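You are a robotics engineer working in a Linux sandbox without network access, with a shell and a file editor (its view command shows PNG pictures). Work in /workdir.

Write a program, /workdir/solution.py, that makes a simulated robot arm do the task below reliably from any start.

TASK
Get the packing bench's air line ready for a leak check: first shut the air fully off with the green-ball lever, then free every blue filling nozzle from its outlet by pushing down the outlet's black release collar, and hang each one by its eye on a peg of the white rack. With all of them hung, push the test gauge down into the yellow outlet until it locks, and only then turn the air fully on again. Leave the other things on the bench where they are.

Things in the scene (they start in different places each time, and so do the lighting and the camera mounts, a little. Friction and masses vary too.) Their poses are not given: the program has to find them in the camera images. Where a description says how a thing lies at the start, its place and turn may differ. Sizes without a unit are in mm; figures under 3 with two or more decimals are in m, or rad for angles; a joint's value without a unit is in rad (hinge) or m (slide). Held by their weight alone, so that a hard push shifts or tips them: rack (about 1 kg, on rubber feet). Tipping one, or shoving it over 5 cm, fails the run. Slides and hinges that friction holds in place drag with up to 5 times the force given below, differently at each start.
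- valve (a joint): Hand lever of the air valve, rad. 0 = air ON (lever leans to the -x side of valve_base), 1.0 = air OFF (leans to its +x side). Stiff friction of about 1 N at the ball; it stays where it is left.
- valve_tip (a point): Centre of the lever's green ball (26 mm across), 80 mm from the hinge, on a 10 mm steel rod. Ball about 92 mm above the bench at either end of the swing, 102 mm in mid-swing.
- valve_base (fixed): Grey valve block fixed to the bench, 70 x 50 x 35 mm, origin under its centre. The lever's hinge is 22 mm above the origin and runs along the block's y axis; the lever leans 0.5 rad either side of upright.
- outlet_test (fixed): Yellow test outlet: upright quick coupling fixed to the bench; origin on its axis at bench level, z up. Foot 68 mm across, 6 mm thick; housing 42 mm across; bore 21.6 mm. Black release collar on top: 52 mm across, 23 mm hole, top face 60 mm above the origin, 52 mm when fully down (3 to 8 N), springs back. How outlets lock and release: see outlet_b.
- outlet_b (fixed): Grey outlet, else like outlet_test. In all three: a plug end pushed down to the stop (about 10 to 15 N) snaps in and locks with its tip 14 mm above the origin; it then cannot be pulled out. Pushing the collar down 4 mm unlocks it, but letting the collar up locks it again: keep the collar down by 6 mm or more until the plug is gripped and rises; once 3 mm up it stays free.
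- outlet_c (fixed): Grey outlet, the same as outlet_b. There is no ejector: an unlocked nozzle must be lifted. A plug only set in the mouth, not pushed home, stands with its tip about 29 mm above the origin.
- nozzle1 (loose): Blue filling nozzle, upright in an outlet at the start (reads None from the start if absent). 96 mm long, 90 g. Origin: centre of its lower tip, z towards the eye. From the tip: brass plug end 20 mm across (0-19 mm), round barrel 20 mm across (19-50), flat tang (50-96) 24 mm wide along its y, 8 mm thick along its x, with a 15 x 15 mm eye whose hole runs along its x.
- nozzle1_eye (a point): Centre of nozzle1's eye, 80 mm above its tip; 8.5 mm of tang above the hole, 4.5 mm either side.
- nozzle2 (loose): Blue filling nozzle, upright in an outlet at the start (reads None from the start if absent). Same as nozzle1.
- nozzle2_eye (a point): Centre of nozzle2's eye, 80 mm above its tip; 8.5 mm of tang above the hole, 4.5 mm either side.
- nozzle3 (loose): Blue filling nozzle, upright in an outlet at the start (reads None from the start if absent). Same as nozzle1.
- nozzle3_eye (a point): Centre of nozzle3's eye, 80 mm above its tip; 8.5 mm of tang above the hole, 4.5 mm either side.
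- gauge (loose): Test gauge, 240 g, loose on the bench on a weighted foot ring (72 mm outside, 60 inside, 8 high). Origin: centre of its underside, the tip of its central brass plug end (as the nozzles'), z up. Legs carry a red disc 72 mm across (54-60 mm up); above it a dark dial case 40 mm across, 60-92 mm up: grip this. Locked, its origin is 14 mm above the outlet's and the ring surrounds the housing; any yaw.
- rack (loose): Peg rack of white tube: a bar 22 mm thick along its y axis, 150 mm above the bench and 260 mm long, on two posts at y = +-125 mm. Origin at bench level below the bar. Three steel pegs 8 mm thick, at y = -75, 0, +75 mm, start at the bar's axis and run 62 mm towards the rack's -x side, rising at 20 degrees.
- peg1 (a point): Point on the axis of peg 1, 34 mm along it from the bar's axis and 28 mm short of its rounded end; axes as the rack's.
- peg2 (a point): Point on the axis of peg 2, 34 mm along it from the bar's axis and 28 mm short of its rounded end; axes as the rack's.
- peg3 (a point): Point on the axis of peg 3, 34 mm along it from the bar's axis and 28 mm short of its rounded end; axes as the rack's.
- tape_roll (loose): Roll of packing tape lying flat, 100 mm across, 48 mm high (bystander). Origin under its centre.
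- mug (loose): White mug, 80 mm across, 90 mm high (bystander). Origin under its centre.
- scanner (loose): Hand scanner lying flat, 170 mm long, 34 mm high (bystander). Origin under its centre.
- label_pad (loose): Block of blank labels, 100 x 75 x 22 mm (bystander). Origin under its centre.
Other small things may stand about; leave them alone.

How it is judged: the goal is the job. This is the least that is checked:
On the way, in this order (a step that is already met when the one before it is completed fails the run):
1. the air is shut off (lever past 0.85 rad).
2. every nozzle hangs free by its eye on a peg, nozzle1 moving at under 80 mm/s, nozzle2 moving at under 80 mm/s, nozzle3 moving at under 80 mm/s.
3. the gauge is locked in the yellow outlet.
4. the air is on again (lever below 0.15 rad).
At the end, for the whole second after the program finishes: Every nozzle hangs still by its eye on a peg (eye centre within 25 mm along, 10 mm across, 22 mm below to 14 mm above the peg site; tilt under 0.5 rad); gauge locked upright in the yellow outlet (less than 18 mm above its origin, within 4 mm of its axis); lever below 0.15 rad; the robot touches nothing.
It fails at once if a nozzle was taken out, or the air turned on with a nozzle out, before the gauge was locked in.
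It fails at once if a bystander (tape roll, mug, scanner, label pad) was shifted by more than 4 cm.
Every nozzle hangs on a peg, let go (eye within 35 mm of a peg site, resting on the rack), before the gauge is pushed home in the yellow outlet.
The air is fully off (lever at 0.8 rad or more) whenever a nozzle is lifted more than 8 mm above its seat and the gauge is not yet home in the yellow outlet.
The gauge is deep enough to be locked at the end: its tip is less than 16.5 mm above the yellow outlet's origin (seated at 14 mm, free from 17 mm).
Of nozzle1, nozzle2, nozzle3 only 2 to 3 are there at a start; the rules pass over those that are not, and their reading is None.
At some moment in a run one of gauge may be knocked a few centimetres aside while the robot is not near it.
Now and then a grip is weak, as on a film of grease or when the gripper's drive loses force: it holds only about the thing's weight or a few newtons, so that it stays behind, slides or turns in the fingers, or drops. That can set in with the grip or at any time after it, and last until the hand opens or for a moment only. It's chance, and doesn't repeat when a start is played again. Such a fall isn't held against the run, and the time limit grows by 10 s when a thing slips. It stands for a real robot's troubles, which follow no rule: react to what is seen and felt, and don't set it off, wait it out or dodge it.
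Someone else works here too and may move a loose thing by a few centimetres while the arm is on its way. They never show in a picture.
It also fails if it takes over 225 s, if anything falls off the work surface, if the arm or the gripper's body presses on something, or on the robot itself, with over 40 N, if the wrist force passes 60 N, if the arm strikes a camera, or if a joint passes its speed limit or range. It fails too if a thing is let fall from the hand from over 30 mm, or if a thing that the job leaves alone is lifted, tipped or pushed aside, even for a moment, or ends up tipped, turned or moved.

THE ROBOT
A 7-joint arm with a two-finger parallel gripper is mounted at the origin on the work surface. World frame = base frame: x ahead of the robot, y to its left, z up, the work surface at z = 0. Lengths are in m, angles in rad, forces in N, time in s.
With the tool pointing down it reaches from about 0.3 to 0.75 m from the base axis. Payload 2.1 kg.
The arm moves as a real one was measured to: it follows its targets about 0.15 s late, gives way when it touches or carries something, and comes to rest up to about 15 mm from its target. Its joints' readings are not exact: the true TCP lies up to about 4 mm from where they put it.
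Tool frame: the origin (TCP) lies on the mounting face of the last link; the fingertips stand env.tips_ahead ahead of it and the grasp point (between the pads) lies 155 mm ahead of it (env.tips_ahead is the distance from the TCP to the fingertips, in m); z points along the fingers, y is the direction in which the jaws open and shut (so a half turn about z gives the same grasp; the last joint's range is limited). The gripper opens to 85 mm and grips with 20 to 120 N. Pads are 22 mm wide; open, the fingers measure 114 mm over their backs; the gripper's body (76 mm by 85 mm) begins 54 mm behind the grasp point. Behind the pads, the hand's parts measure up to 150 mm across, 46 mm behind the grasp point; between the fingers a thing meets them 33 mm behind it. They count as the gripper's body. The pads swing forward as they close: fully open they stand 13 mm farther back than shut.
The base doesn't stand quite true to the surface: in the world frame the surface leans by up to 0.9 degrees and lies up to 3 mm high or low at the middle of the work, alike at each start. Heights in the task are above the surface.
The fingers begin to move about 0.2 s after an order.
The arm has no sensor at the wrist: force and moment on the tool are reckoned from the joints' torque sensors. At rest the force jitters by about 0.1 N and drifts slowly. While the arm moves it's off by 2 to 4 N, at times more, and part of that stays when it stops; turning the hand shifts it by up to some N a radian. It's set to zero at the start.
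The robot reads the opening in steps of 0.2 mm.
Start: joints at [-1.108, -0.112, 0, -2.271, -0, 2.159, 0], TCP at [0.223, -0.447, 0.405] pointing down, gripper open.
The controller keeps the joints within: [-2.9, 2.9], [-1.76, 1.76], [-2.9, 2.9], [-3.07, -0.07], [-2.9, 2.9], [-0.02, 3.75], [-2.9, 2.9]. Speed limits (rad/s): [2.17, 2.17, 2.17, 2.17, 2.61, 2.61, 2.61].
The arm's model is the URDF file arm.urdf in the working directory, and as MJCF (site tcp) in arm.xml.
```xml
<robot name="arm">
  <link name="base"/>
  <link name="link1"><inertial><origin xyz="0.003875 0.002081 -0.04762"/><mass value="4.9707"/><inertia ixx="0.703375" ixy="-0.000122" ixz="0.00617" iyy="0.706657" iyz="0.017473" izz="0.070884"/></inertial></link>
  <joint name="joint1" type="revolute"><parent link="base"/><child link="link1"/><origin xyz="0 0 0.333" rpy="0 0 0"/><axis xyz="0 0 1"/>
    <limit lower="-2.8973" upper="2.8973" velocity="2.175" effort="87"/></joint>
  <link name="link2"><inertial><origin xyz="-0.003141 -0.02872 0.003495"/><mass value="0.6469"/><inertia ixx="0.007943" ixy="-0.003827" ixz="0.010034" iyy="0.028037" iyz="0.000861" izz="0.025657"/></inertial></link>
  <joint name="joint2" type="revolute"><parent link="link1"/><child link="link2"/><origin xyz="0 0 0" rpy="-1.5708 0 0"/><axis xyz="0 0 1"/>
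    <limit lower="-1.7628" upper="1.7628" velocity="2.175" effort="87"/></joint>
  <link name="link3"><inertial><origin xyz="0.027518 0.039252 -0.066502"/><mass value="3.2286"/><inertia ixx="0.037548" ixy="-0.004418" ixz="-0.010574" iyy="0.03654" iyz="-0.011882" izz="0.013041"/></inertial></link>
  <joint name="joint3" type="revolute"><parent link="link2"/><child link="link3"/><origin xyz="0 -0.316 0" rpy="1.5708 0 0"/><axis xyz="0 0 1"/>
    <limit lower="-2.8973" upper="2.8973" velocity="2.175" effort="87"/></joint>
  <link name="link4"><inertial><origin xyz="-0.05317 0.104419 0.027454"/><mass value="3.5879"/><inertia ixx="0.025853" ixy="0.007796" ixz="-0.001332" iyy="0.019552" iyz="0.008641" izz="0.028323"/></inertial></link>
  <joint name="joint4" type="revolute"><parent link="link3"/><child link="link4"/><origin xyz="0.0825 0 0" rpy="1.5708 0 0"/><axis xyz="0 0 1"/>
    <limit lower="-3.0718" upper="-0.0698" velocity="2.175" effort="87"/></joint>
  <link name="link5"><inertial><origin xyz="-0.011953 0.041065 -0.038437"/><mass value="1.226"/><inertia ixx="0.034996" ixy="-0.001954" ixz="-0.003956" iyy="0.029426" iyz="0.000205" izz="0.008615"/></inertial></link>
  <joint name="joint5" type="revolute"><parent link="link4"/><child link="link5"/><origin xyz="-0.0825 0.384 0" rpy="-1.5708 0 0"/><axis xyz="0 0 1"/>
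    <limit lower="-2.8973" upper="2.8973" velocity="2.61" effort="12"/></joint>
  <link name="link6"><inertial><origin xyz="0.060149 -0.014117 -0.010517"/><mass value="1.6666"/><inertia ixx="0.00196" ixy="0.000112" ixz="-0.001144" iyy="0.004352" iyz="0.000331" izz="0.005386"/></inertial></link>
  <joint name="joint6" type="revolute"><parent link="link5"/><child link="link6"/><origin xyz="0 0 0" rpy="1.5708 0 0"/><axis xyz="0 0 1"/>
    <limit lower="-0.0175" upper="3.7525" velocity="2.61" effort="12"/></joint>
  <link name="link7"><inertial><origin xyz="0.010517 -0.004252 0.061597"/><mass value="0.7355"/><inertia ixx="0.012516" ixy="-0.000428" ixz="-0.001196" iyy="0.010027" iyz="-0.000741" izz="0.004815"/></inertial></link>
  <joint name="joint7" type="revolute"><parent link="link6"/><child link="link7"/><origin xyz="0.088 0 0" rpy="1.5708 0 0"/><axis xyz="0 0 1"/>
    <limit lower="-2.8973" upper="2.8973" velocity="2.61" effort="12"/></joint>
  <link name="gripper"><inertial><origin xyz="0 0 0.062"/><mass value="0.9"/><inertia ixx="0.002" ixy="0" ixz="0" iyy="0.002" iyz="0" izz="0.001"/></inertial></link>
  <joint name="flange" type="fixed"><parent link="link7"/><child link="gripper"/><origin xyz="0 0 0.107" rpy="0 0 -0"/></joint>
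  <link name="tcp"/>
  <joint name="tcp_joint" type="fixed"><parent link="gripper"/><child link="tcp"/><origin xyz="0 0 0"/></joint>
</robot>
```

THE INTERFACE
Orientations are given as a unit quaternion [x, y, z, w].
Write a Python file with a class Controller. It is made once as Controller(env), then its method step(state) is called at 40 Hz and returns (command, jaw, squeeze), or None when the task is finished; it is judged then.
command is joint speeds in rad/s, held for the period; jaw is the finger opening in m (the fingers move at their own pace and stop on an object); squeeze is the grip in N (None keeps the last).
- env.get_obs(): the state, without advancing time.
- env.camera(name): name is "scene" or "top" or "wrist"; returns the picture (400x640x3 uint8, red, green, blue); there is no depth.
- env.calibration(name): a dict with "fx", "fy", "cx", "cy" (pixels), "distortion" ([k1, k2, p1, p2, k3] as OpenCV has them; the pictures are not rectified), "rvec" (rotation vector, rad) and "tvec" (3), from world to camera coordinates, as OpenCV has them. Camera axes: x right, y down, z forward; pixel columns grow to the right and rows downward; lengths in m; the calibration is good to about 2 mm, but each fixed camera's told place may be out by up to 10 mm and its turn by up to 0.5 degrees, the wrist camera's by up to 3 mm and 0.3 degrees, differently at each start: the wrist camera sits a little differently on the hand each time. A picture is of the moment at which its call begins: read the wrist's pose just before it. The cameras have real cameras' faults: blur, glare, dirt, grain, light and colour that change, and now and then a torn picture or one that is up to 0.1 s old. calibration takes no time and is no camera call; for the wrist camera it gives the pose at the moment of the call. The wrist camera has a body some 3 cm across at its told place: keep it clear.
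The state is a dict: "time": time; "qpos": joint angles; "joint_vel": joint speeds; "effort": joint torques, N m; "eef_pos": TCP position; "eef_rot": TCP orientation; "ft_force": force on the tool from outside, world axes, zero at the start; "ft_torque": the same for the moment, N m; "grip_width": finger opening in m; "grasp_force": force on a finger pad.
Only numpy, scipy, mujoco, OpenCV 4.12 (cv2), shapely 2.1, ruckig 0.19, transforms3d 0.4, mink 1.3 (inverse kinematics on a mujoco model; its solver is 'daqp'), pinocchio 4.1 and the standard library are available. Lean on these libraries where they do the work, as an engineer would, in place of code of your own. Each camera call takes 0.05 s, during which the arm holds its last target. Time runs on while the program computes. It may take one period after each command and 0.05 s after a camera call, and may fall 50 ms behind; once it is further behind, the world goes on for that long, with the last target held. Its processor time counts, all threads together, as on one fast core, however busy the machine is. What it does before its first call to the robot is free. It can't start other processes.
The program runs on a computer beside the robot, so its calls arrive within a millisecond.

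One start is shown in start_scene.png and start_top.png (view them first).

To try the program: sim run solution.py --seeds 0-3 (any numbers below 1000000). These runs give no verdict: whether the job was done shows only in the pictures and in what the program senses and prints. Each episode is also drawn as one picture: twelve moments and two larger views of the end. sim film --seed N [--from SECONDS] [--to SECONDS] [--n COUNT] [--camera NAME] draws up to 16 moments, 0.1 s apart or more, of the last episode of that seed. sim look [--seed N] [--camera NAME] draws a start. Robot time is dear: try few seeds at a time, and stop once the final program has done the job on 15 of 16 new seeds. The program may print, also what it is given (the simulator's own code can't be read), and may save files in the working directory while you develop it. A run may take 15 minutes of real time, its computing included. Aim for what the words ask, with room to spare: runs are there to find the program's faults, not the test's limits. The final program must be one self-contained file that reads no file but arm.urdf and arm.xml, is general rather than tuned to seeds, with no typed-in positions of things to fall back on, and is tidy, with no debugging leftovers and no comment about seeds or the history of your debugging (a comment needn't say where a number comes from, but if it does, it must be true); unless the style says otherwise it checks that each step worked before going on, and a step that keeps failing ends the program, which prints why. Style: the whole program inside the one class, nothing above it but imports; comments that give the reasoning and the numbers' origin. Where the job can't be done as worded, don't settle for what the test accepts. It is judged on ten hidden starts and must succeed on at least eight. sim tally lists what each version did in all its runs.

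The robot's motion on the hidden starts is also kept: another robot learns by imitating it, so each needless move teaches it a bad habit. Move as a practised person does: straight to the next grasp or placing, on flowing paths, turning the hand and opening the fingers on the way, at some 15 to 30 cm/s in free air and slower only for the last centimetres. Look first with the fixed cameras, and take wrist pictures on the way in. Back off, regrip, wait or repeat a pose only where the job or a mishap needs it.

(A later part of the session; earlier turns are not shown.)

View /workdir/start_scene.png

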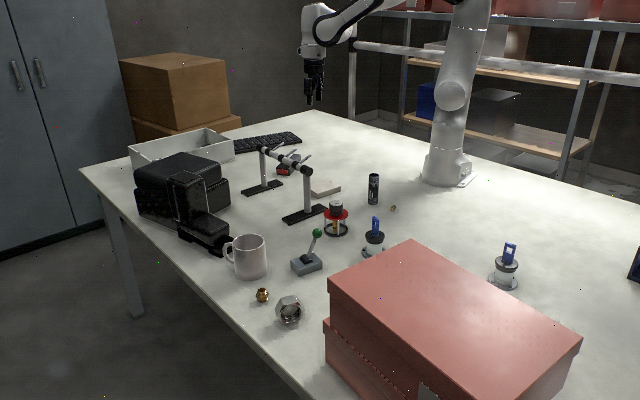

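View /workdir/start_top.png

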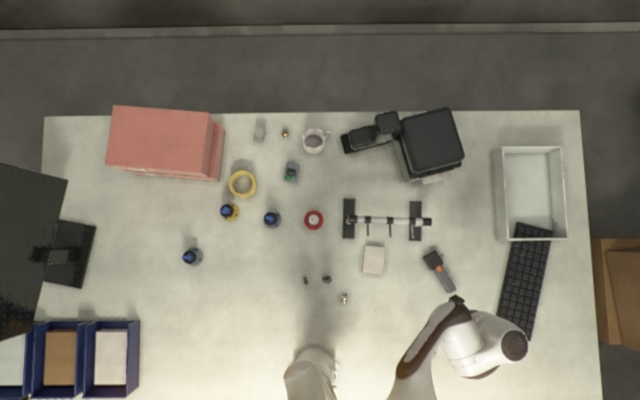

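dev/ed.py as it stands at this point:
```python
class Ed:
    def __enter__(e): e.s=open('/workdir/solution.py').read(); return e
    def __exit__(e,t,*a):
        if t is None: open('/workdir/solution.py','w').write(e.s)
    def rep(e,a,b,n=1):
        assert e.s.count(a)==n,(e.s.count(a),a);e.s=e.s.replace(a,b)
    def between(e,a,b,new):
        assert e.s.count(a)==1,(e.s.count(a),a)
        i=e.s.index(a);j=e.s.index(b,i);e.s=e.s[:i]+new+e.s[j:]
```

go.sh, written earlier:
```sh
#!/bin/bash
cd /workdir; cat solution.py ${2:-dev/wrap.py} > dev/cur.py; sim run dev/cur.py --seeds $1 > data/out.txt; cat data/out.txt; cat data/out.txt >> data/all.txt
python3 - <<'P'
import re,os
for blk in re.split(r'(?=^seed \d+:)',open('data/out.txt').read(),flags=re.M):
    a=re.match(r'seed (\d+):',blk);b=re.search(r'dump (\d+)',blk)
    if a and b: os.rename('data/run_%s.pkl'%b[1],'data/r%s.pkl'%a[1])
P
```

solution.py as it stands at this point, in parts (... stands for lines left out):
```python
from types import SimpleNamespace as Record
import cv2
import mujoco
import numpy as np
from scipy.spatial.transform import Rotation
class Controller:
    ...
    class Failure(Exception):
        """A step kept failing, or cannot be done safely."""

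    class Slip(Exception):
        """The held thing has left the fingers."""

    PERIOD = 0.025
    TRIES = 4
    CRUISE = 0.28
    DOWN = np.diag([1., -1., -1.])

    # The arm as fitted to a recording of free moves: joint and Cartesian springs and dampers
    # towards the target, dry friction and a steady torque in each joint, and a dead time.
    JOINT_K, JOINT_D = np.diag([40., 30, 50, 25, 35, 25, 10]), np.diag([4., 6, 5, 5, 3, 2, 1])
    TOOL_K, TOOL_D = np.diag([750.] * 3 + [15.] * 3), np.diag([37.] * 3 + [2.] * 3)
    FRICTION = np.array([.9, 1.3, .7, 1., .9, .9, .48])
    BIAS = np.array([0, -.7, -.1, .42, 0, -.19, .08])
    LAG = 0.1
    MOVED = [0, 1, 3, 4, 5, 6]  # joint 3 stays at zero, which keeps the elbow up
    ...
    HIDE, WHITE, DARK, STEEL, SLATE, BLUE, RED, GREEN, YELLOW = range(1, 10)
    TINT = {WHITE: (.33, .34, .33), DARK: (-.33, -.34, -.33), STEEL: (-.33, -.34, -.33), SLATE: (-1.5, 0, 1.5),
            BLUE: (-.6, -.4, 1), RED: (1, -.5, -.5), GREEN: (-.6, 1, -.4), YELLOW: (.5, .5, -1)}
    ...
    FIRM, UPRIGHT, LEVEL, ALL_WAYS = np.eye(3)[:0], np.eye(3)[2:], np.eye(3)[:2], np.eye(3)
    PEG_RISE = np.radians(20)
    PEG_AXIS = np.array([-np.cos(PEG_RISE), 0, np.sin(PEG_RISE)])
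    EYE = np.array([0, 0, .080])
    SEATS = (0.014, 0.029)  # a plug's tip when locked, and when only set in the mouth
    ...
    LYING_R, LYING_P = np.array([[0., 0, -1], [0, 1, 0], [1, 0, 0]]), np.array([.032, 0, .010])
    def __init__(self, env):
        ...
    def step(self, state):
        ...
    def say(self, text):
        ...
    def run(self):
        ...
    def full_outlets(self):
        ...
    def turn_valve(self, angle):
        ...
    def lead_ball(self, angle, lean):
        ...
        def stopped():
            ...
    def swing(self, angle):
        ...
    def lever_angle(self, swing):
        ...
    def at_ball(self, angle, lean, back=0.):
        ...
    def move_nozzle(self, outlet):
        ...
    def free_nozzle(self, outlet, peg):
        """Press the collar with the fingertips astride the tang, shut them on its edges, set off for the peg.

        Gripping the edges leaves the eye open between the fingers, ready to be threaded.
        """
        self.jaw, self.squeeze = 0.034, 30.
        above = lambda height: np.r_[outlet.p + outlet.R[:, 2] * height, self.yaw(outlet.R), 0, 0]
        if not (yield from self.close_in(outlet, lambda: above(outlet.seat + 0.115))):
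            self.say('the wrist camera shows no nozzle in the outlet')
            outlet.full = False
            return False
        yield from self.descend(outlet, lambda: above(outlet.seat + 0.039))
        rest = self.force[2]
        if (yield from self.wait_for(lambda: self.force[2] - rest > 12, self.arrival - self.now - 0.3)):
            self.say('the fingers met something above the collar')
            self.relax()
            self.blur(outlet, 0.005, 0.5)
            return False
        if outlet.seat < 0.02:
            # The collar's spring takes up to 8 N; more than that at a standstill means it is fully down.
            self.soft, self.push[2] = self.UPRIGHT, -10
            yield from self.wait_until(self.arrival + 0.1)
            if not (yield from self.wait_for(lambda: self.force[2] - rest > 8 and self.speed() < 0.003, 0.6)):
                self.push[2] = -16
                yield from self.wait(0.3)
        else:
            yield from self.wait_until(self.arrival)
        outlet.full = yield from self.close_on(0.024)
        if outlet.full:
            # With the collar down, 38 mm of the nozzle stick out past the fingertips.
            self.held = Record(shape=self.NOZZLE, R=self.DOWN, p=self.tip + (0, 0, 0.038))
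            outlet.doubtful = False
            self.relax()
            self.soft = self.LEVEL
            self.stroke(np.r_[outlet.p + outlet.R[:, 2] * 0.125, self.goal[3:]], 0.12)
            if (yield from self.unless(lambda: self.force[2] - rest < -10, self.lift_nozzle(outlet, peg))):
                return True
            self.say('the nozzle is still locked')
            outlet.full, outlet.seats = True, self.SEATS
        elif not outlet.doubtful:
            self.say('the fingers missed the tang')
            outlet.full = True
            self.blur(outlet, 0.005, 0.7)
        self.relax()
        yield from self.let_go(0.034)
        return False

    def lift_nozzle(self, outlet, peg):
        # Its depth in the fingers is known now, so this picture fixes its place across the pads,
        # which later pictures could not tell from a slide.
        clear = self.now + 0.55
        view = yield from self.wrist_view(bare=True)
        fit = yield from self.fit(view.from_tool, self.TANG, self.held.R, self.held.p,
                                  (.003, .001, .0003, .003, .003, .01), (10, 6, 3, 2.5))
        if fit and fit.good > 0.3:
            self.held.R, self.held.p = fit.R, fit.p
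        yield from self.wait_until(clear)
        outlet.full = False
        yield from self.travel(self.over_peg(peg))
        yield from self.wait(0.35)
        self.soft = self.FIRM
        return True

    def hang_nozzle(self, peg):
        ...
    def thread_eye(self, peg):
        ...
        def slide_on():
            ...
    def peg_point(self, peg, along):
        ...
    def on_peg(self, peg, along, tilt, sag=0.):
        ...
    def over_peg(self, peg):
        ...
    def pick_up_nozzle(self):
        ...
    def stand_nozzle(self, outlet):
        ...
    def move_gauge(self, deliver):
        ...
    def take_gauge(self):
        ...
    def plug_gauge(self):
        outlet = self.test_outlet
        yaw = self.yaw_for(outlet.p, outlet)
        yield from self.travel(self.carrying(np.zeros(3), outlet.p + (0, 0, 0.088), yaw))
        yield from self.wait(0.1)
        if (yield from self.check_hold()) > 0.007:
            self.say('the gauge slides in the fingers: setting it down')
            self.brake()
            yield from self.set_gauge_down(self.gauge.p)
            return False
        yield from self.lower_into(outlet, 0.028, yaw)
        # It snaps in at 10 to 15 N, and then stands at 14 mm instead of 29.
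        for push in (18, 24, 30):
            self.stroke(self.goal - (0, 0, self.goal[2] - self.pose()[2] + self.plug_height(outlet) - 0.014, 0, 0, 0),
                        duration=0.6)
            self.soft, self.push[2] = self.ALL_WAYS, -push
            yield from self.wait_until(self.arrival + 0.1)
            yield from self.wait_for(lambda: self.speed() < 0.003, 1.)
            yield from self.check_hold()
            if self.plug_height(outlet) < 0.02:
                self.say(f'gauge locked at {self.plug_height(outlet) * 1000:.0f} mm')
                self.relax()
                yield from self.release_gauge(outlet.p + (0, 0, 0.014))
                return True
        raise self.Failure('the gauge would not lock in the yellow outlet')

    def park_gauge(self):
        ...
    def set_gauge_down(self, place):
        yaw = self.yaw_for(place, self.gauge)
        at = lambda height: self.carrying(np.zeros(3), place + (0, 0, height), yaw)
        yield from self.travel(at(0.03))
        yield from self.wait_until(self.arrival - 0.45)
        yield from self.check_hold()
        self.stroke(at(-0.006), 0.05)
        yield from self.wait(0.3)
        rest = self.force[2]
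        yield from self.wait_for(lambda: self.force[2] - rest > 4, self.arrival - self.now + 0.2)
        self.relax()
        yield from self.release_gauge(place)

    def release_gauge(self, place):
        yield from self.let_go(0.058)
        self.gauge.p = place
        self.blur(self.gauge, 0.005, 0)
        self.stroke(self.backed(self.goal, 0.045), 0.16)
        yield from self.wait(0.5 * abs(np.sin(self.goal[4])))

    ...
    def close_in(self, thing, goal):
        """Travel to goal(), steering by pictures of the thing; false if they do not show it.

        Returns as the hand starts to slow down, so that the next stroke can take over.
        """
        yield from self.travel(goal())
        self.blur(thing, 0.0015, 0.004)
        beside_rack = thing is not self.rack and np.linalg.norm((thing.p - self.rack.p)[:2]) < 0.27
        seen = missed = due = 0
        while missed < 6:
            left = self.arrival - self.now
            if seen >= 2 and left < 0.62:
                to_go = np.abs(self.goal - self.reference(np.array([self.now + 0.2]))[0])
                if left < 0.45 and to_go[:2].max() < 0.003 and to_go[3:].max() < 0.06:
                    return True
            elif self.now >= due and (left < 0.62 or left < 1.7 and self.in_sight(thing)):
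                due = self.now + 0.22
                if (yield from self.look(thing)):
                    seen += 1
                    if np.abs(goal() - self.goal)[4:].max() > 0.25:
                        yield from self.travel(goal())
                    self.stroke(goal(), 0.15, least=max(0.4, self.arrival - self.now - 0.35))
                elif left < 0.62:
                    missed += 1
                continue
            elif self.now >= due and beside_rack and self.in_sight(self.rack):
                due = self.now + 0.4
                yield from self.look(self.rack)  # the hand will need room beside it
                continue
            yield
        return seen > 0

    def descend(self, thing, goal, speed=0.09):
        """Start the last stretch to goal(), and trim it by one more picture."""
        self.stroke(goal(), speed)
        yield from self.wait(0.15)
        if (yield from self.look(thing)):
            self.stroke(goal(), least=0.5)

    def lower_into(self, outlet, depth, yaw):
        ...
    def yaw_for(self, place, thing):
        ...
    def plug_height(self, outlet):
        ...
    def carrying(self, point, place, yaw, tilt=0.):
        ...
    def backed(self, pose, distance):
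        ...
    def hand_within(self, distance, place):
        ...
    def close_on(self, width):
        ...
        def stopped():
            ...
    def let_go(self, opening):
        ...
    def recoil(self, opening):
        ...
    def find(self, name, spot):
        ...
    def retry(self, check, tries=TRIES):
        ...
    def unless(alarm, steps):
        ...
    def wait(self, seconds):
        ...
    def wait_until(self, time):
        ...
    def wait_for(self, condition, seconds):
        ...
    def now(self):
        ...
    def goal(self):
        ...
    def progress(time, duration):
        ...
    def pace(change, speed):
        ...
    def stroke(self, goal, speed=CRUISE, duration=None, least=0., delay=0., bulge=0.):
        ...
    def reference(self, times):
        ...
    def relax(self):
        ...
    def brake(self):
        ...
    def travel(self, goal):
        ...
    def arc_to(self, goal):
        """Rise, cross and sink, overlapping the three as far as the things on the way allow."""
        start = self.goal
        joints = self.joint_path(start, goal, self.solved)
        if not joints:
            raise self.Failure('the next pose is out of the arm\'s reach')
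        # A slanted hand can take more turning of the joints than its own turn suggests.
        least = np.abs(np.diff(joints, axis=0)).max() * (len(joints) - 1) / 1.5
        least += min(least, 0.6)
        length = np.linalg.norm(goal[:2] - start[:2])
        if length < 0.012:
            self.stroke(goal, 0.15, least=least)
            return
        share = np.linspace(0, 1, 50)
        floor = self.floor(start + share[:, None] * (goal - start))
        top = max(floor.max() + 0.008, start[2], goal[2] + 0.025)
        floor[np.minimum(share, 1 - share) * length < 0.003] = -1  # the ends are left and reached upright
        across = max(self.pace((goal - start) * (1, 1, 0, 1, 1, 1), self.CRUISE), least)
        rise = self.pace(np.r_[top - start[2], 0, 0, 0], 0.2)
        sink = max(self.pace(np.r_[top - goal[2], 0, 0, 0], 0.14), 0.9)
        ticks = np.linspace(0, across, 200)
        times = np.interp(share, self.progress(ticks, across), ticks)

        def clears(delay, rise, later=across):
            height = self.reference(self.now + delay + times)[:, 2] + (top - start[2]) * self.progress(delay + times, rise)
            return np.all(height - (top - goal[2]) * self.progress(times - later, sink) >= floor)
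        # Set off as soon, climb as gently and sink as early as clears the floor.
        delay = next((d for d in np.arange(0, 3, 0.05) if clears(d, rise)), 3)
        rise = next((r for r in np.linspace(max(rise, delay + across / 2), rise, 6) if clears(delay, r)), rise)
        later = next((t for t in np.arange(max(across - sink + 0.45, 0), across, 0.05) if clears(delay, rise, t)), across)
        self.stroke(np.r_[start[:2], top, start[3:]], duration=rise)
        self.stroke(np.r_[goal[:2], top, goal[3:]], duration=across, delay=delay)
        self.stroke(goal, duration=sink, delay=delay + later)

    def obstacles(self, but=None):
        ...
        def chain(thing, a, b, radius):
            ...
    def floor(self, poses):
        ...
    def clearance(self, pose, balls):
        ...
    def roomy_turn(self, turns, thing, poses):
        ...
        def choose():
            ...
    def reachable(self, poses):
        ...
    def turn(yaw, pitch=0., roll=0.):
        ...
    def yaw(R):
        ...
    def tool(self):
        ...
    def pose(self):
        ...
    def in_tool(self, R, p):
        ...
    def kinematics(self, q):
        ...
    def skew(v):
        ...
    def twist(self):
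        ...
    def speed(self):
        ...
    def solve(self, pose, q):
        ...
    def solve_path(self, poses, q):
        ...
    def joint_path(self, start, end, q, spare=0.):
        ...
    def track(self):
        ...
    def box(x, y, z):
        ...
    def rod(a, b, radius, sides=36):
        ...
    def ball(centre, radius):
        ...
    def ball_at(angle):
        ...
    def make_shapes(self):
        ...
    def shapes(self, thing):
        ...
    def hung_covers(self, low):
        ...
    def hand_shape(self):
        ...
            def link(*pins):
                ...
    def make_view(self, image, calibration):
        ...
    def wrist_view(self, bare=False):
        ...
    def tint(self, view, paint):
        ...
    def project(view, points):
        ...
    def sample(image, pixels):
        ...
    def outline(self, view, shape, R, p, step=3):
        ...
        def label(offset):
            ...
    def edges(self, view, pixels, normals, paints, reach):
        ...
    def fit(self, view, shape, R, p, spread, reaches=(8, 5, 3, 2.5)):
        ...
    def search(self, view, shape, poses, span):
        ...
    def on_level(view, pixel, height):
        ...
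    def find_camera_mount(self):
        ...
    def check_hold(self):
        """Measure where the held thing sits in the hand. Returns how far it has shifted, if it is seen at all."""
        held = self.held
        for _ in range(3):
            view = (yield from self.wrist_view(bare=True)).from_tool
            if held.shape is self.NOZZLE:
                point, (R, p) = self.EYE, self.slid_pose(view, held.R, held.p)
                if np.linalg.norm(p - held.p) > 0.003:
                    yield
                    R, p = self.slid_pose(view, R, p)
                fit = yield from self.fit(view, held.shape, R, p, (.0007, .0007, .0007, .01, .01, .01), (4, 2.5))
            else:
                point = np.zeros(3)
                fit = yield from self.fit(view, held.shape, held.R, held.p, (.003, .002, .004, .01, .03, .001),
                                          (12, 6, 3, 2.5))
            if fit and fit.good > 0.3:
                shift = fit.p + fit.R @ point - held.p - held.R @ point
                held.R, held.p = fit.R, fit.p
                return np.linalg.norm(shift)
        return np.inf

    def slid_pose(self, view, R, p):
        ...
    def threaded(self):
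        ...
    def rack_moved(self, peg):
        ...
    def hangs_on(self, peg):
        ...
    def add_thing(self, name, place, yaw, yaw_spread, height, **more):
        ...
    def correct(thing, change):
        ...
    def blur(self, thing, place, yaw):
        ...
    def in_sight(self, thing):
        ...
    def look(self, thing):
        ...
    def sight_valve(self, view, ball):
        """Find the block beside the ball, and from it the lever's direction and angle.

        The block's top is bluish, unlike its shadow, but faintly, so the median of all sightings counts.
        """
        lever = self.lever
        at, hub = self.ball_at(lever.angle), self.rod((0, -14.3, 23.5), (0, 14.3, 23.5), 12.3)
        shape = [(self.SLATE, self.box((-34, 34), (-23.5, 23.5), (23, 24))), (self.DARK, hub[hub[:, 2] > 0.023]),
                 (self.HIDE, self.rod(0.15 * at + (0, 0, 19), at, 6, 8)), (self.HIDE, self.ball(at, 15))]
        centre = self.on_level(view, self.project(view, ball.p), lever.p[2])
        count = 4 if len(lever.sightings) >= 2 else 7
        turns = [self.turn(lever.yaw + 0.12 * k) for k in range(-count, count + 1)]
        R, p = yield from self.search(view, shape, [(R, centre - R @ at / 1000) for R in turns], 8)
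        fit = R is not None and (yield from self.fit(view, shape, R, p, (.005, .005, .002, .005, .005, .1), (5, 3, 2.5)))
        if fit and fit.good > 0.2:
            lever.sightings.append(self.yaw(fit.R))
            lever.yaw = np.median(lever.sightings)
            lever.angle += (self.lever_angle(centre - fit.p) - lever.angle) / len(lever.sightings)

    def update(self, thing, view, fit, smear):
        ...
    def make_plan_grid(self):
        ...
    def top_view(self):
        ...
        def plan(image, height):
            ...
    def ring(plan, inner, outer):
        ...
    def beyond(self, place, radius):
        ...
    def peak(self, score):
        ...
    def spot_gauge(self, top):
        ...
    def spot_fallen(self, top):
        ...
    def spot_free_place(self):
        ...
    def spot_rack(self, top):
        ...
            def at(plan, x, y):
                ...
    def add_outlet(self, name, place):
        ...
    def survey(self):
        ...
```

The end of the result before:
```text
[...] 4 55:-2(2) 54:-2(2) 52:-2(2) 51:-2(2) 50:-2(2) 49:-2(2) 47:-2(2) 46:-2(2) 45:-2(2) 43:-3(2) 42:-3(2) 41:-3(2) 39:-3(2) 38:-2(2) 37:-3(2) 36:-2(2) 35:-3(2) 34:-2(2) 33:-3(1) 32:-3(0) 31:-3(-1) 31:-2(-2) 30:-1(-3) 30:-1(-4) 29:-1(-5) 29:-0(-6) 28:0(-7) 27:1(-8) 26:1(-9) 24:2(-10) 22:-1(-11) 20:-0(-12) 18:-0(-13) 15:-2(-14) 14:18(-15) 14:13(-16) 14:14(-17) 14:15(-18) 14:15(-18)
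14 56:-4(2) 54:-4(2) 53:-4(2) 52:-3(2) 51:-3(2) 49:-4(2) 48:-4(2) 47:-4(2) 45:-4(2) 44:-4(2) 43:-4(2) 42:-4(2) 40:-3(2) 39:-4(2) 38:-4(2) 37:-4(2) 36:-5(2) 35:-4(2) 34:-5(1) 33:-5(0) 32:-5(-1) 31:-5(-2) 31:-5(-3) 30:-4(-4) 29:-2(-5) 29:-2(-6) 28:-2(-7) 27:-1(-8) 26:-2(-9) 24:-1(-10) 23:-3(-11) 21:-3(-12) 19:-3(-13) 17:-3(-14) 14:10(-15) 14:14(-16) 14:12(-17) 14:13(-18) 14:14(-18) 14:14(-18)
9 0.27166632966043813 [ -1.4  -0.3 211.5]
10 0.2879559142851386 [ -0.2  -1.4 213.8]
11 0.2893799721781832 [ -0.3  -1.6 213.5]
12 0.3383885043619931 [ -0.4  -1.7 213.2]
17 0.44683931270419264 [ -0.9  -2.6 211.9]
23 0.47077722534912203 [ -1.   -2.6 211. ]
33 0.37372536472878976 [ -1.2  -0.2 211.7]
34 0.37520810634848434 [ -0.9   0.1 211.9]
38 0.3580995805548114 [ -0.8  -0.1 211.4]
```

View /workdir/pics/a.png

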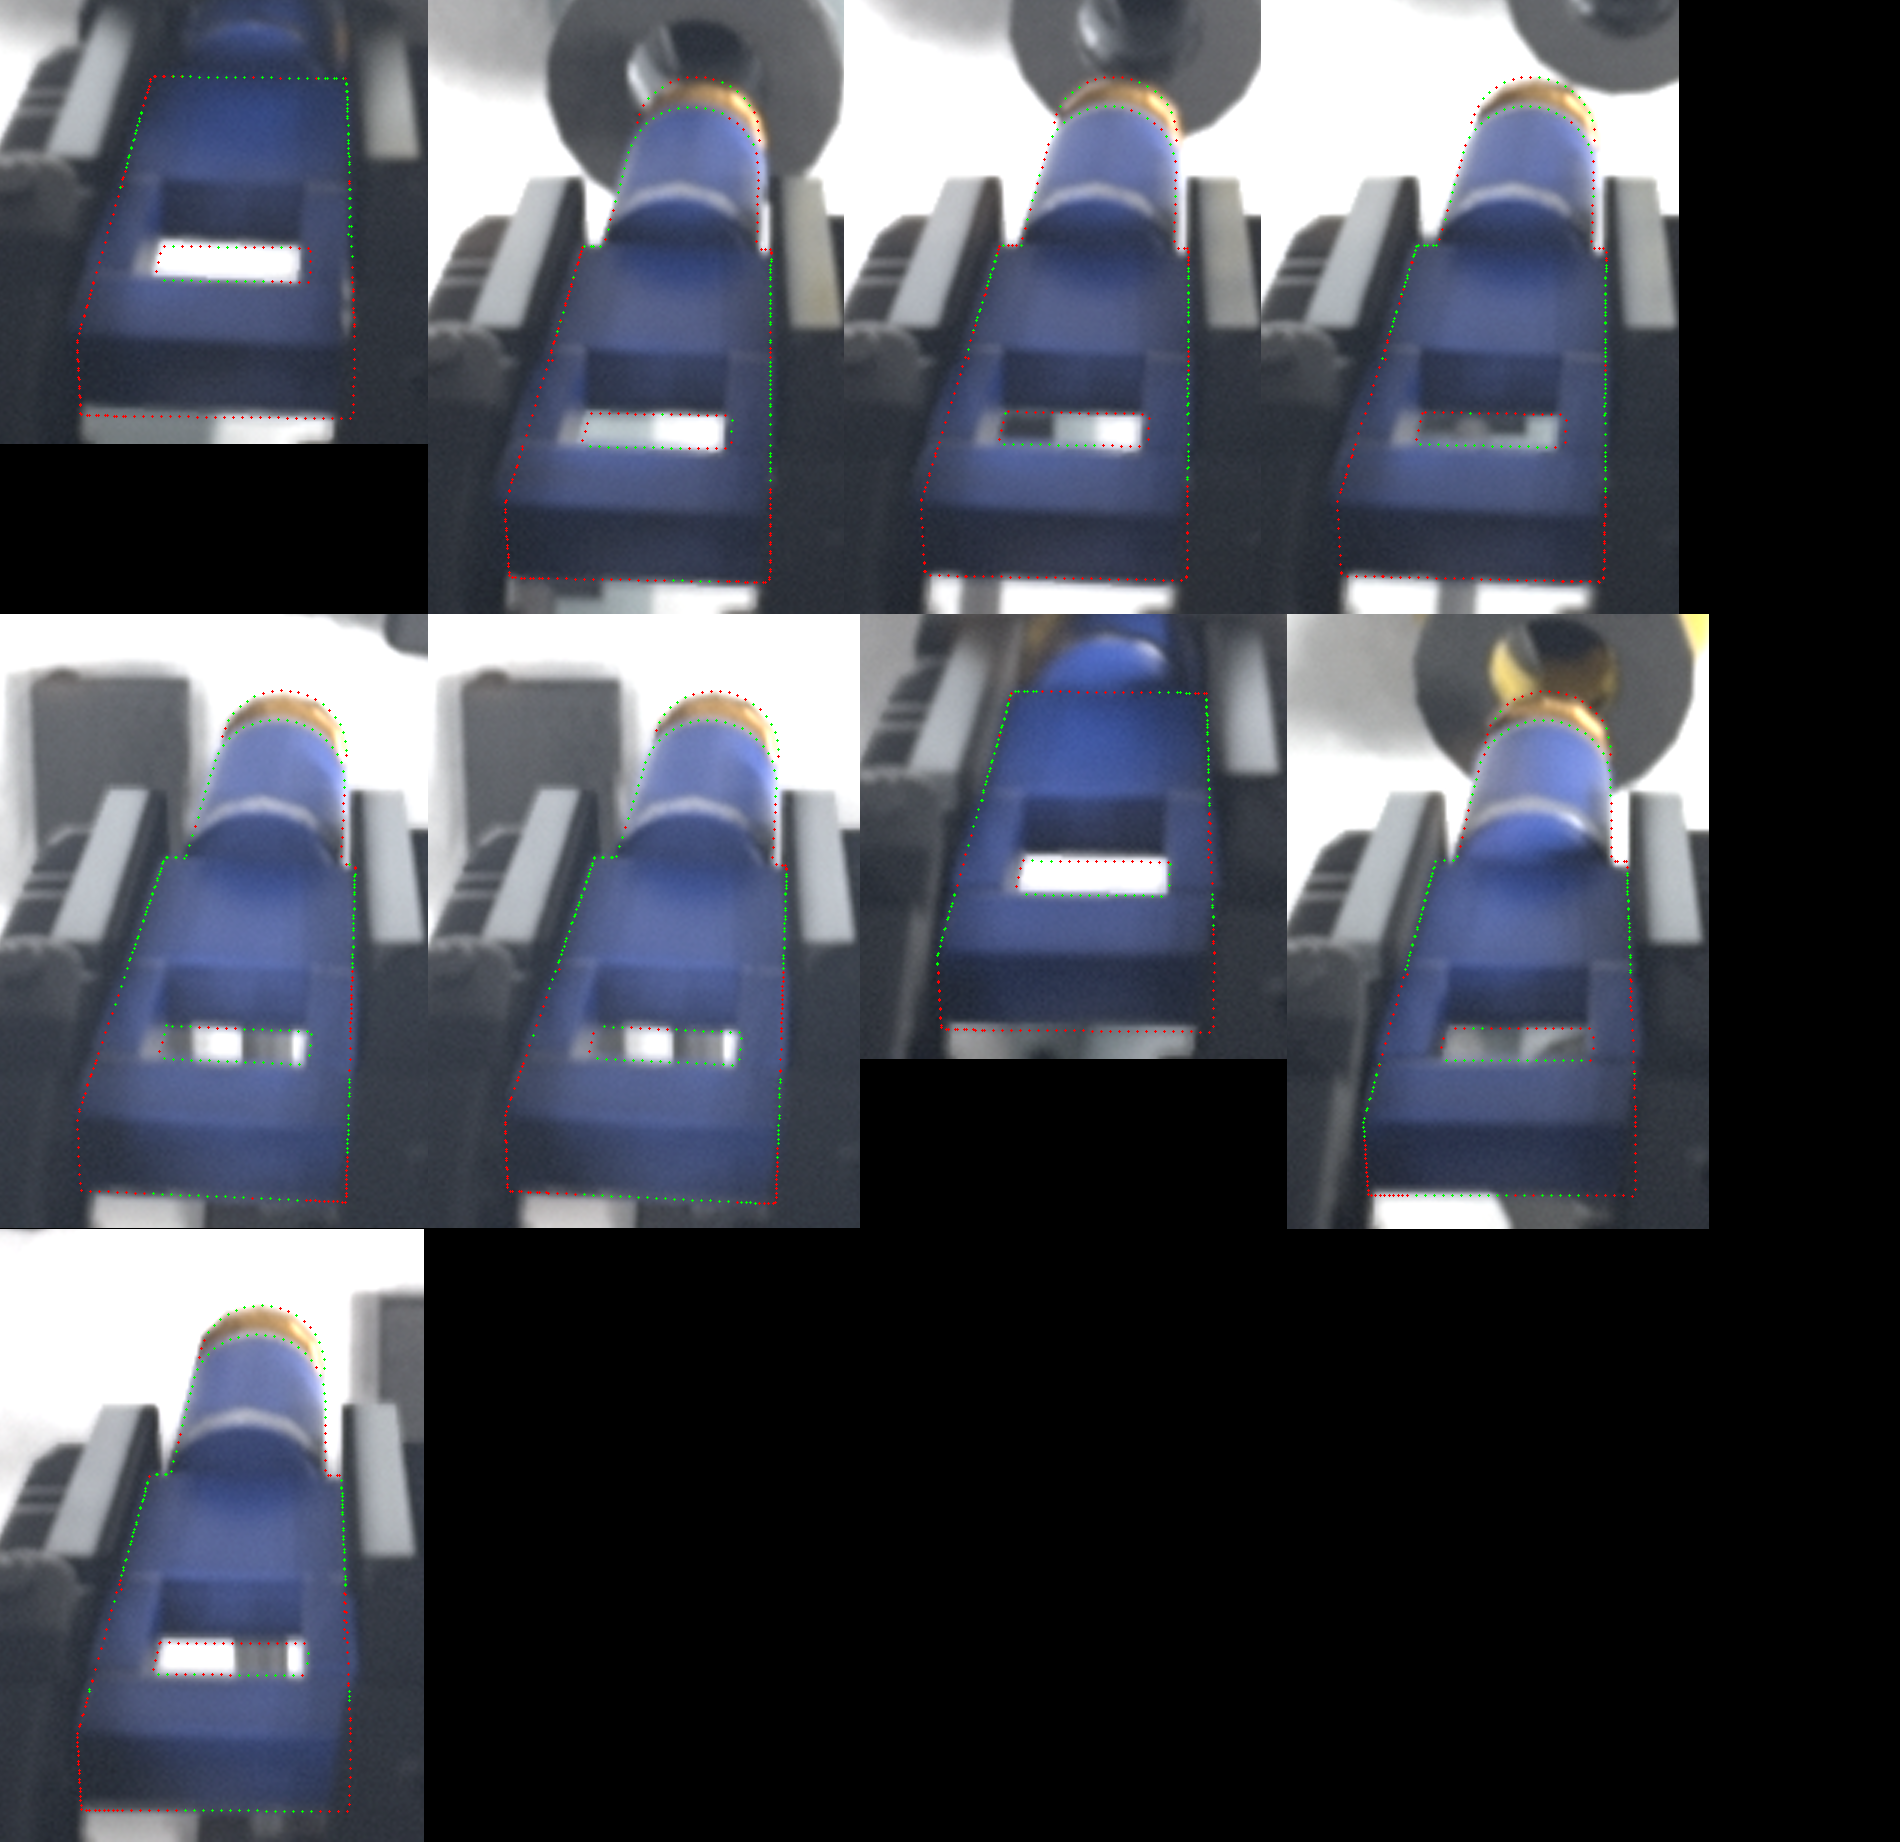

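```bash
cd /workdir && python3 - <<'EOF'
import sys;sys.path.insert(0,'dev')
from ed import Ed
with Ed() as e:
    e.rep("CRUISE = 0.28","CRUISE = 0.27")
    e.rep("rise = self.pace(np.r_[top - start[2], 0, 0, 0], 0.2)","rise = self.pace(np.r_[top - start[2], 0, 0, 0], 0.17)")
    e.rep("        if fit and fit.good > 0.3:\n            self.held.R","        if fit and fit.good > 0.2:\n            self.held.R")
    e.rep("            if fit and fit.good > 0.3:\n                shift","            if fit and fit.good > 0.2:\n                shift")
    e.rep("(.0007, .0007, .0007, .01, .01, .01), (4, 2.5))","(.0007, .0015, .0007, .02, .01, .01), (4, 2.5))")
    e.between("        yield from self.lower_into(outlet, 0.028, yaw)","            yield from self.wait_for(lambda: self.speed() < 0.003, 1.)",'''        yield from self.lower_into(outlet, 0.012, yaw)
        yield from self.wait_until(self.arrival - 0.05)
        # It snaps in at 10 to 15 N, and then stands at 14 mm instead of 29.
        for push in (15, 22, 30):
            self.soft, self.push[2] = self.ALL_WAYS, -push
            yield from self.wait(0.4)
''')
    e.rep("        yield from self.wait(0.5 * abs(np.sin(self.goal[4])))\n","        yield from self.wait(0.3)\n")
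    e.rep("""        above = lambda height: np.r_[outlet.p + outlet.R[:, 2] * height, self.yaw(outlet.R), 0, 0]
""","""        yaw = lambda: self.yaw(outlet.R) if outlet.seen else np.clip(self.goal[3], -0.5, 0.9)
        above = lambda height: np.r_[outlet.p + outlet.R[:, 2] * height, yaw(), 0, 0]
""")
    e.between("        beside_rack = thing is not","        seen = missed","")
    e.between("            elif self.now >= due and beside_rack","            yield\n        return seen",'''            elif self.now >= max(due, glance):
                glance = self.now + 0.3
                yield from self.glance_round(thing)
''')
    e.rep("seen = missed = due = 0","seen = missed = due = glance = 0")
    e.rep("    def descend(self",'''    def glance_round(self, target):
        """Use a spare moment on the way: the rack if the hand will need room beside it, or a nozzle still to come."""
        beside = [self.rack] * int(np.linalg.norm((target.p - self.rack.p)[:2]) < 0.27)
        for thing in beside + [outlet for outlet in self.full_outlets() if not outlet.seen]:
            if thing is not target and self.in_sight(thing):
                yield from self.look(thing)
                return

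    def descend(self''')
EOF
cat > dev/drop.py <<'E'
Logged = Controller
class Controller(Logged):
    """Test rig: opens the fingers once in transit, and once pretends that a hold has slid."""
    DROP=(1.3,)  # seconds after setting off with nozzle no. k
    FAKE={'nozzle':2,'gauge':1}
    n=0;t0=None;faked=()
    def lift_nozzle(s,*a):
        r=yield from super().lift_nozzle(*a); s.n+=1
        if s.n==1: s.t0=s.now+s.DROP[0]
        s.fresh=s.n==3
        return r
    def plug_gauge(s):
        s.fresh=not s.faked; s.faked=True
        return (yield from super().plug_gauge())
    def check_hold(s):
        r=yield from super().check_hold()
        if getattr(s,'fresh',0): s.fresh=False; return .02
        return r
    def step(s,st):
        r=super().step(st)
        if r and s.t0 and s.t0<st['time']<s.t0+.25: return r[0],.034,r[2]
        return r
E
cat dev/wrap.py dev/drop.py > dev/wrapdrop.py; sed -i 's/1.3,)/0.75,)/' dev/wrapdrop.py; dev/go.sh 5,6 dev/wrapdrop.py
```

```text
seed 5: ran (18.16 s, 0.23 s of it while the program computed)
  peaks (forces smoothed over 0.04 s; joint_speed as a share of its limit): {'wrist_N': 15.96, 'joint_speed': 0.54}
  printed:
      0.1 s  3 nozzles seen
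      4.2 s     grip 24.2 mm 28 N, z over outlet 84.8
      6.1 s  air off, lever at 1.00 rad
     10.5 s     grip 24.6 mm 19 N, z over outlet 52.2
     11.5 s     hold [0.1, 0.4, 131.4] pitch -0.00 shift 0.1 good 0.51
     12.8 s  the nozzle slipped
    Stopped at 16.7 s: the hand has no room at the fallen nozzle
    dump 30257
seed 6: ran (54.52 s, 0.84 s of it while the program computed)
  peaks (forces smoothed over 0.04 s; joint_speed as a share of its limit): {'wrist_N': 17.21, 'joint_speed': 0.46}; upsets: ['gauge knocked at 6.9 s']
  printed:
      0.1 s  3 nozzles seen
      4.5 s     grip 24.2 mm 28 N, z over outlet 84.8
      6.3 s  air off, lever at 0.99 rad
      9.2 s     grip 23.9 mm 29 N, z over outlet 53.6
     10.2 s     hold [0.2, 0.6, 131.9] pitch 0.00 shift 0.9 good 0.51
     11.5 s  the nozzle slipped
    Stopped at 52.5 s: a nozzle could not be hung
    dump 30260
seed 5 drawn, picture: /workdir/pics/film_55_5.png
seed 6 drawn, picture: /workdir/pics/film_55_6.png
2 run
```

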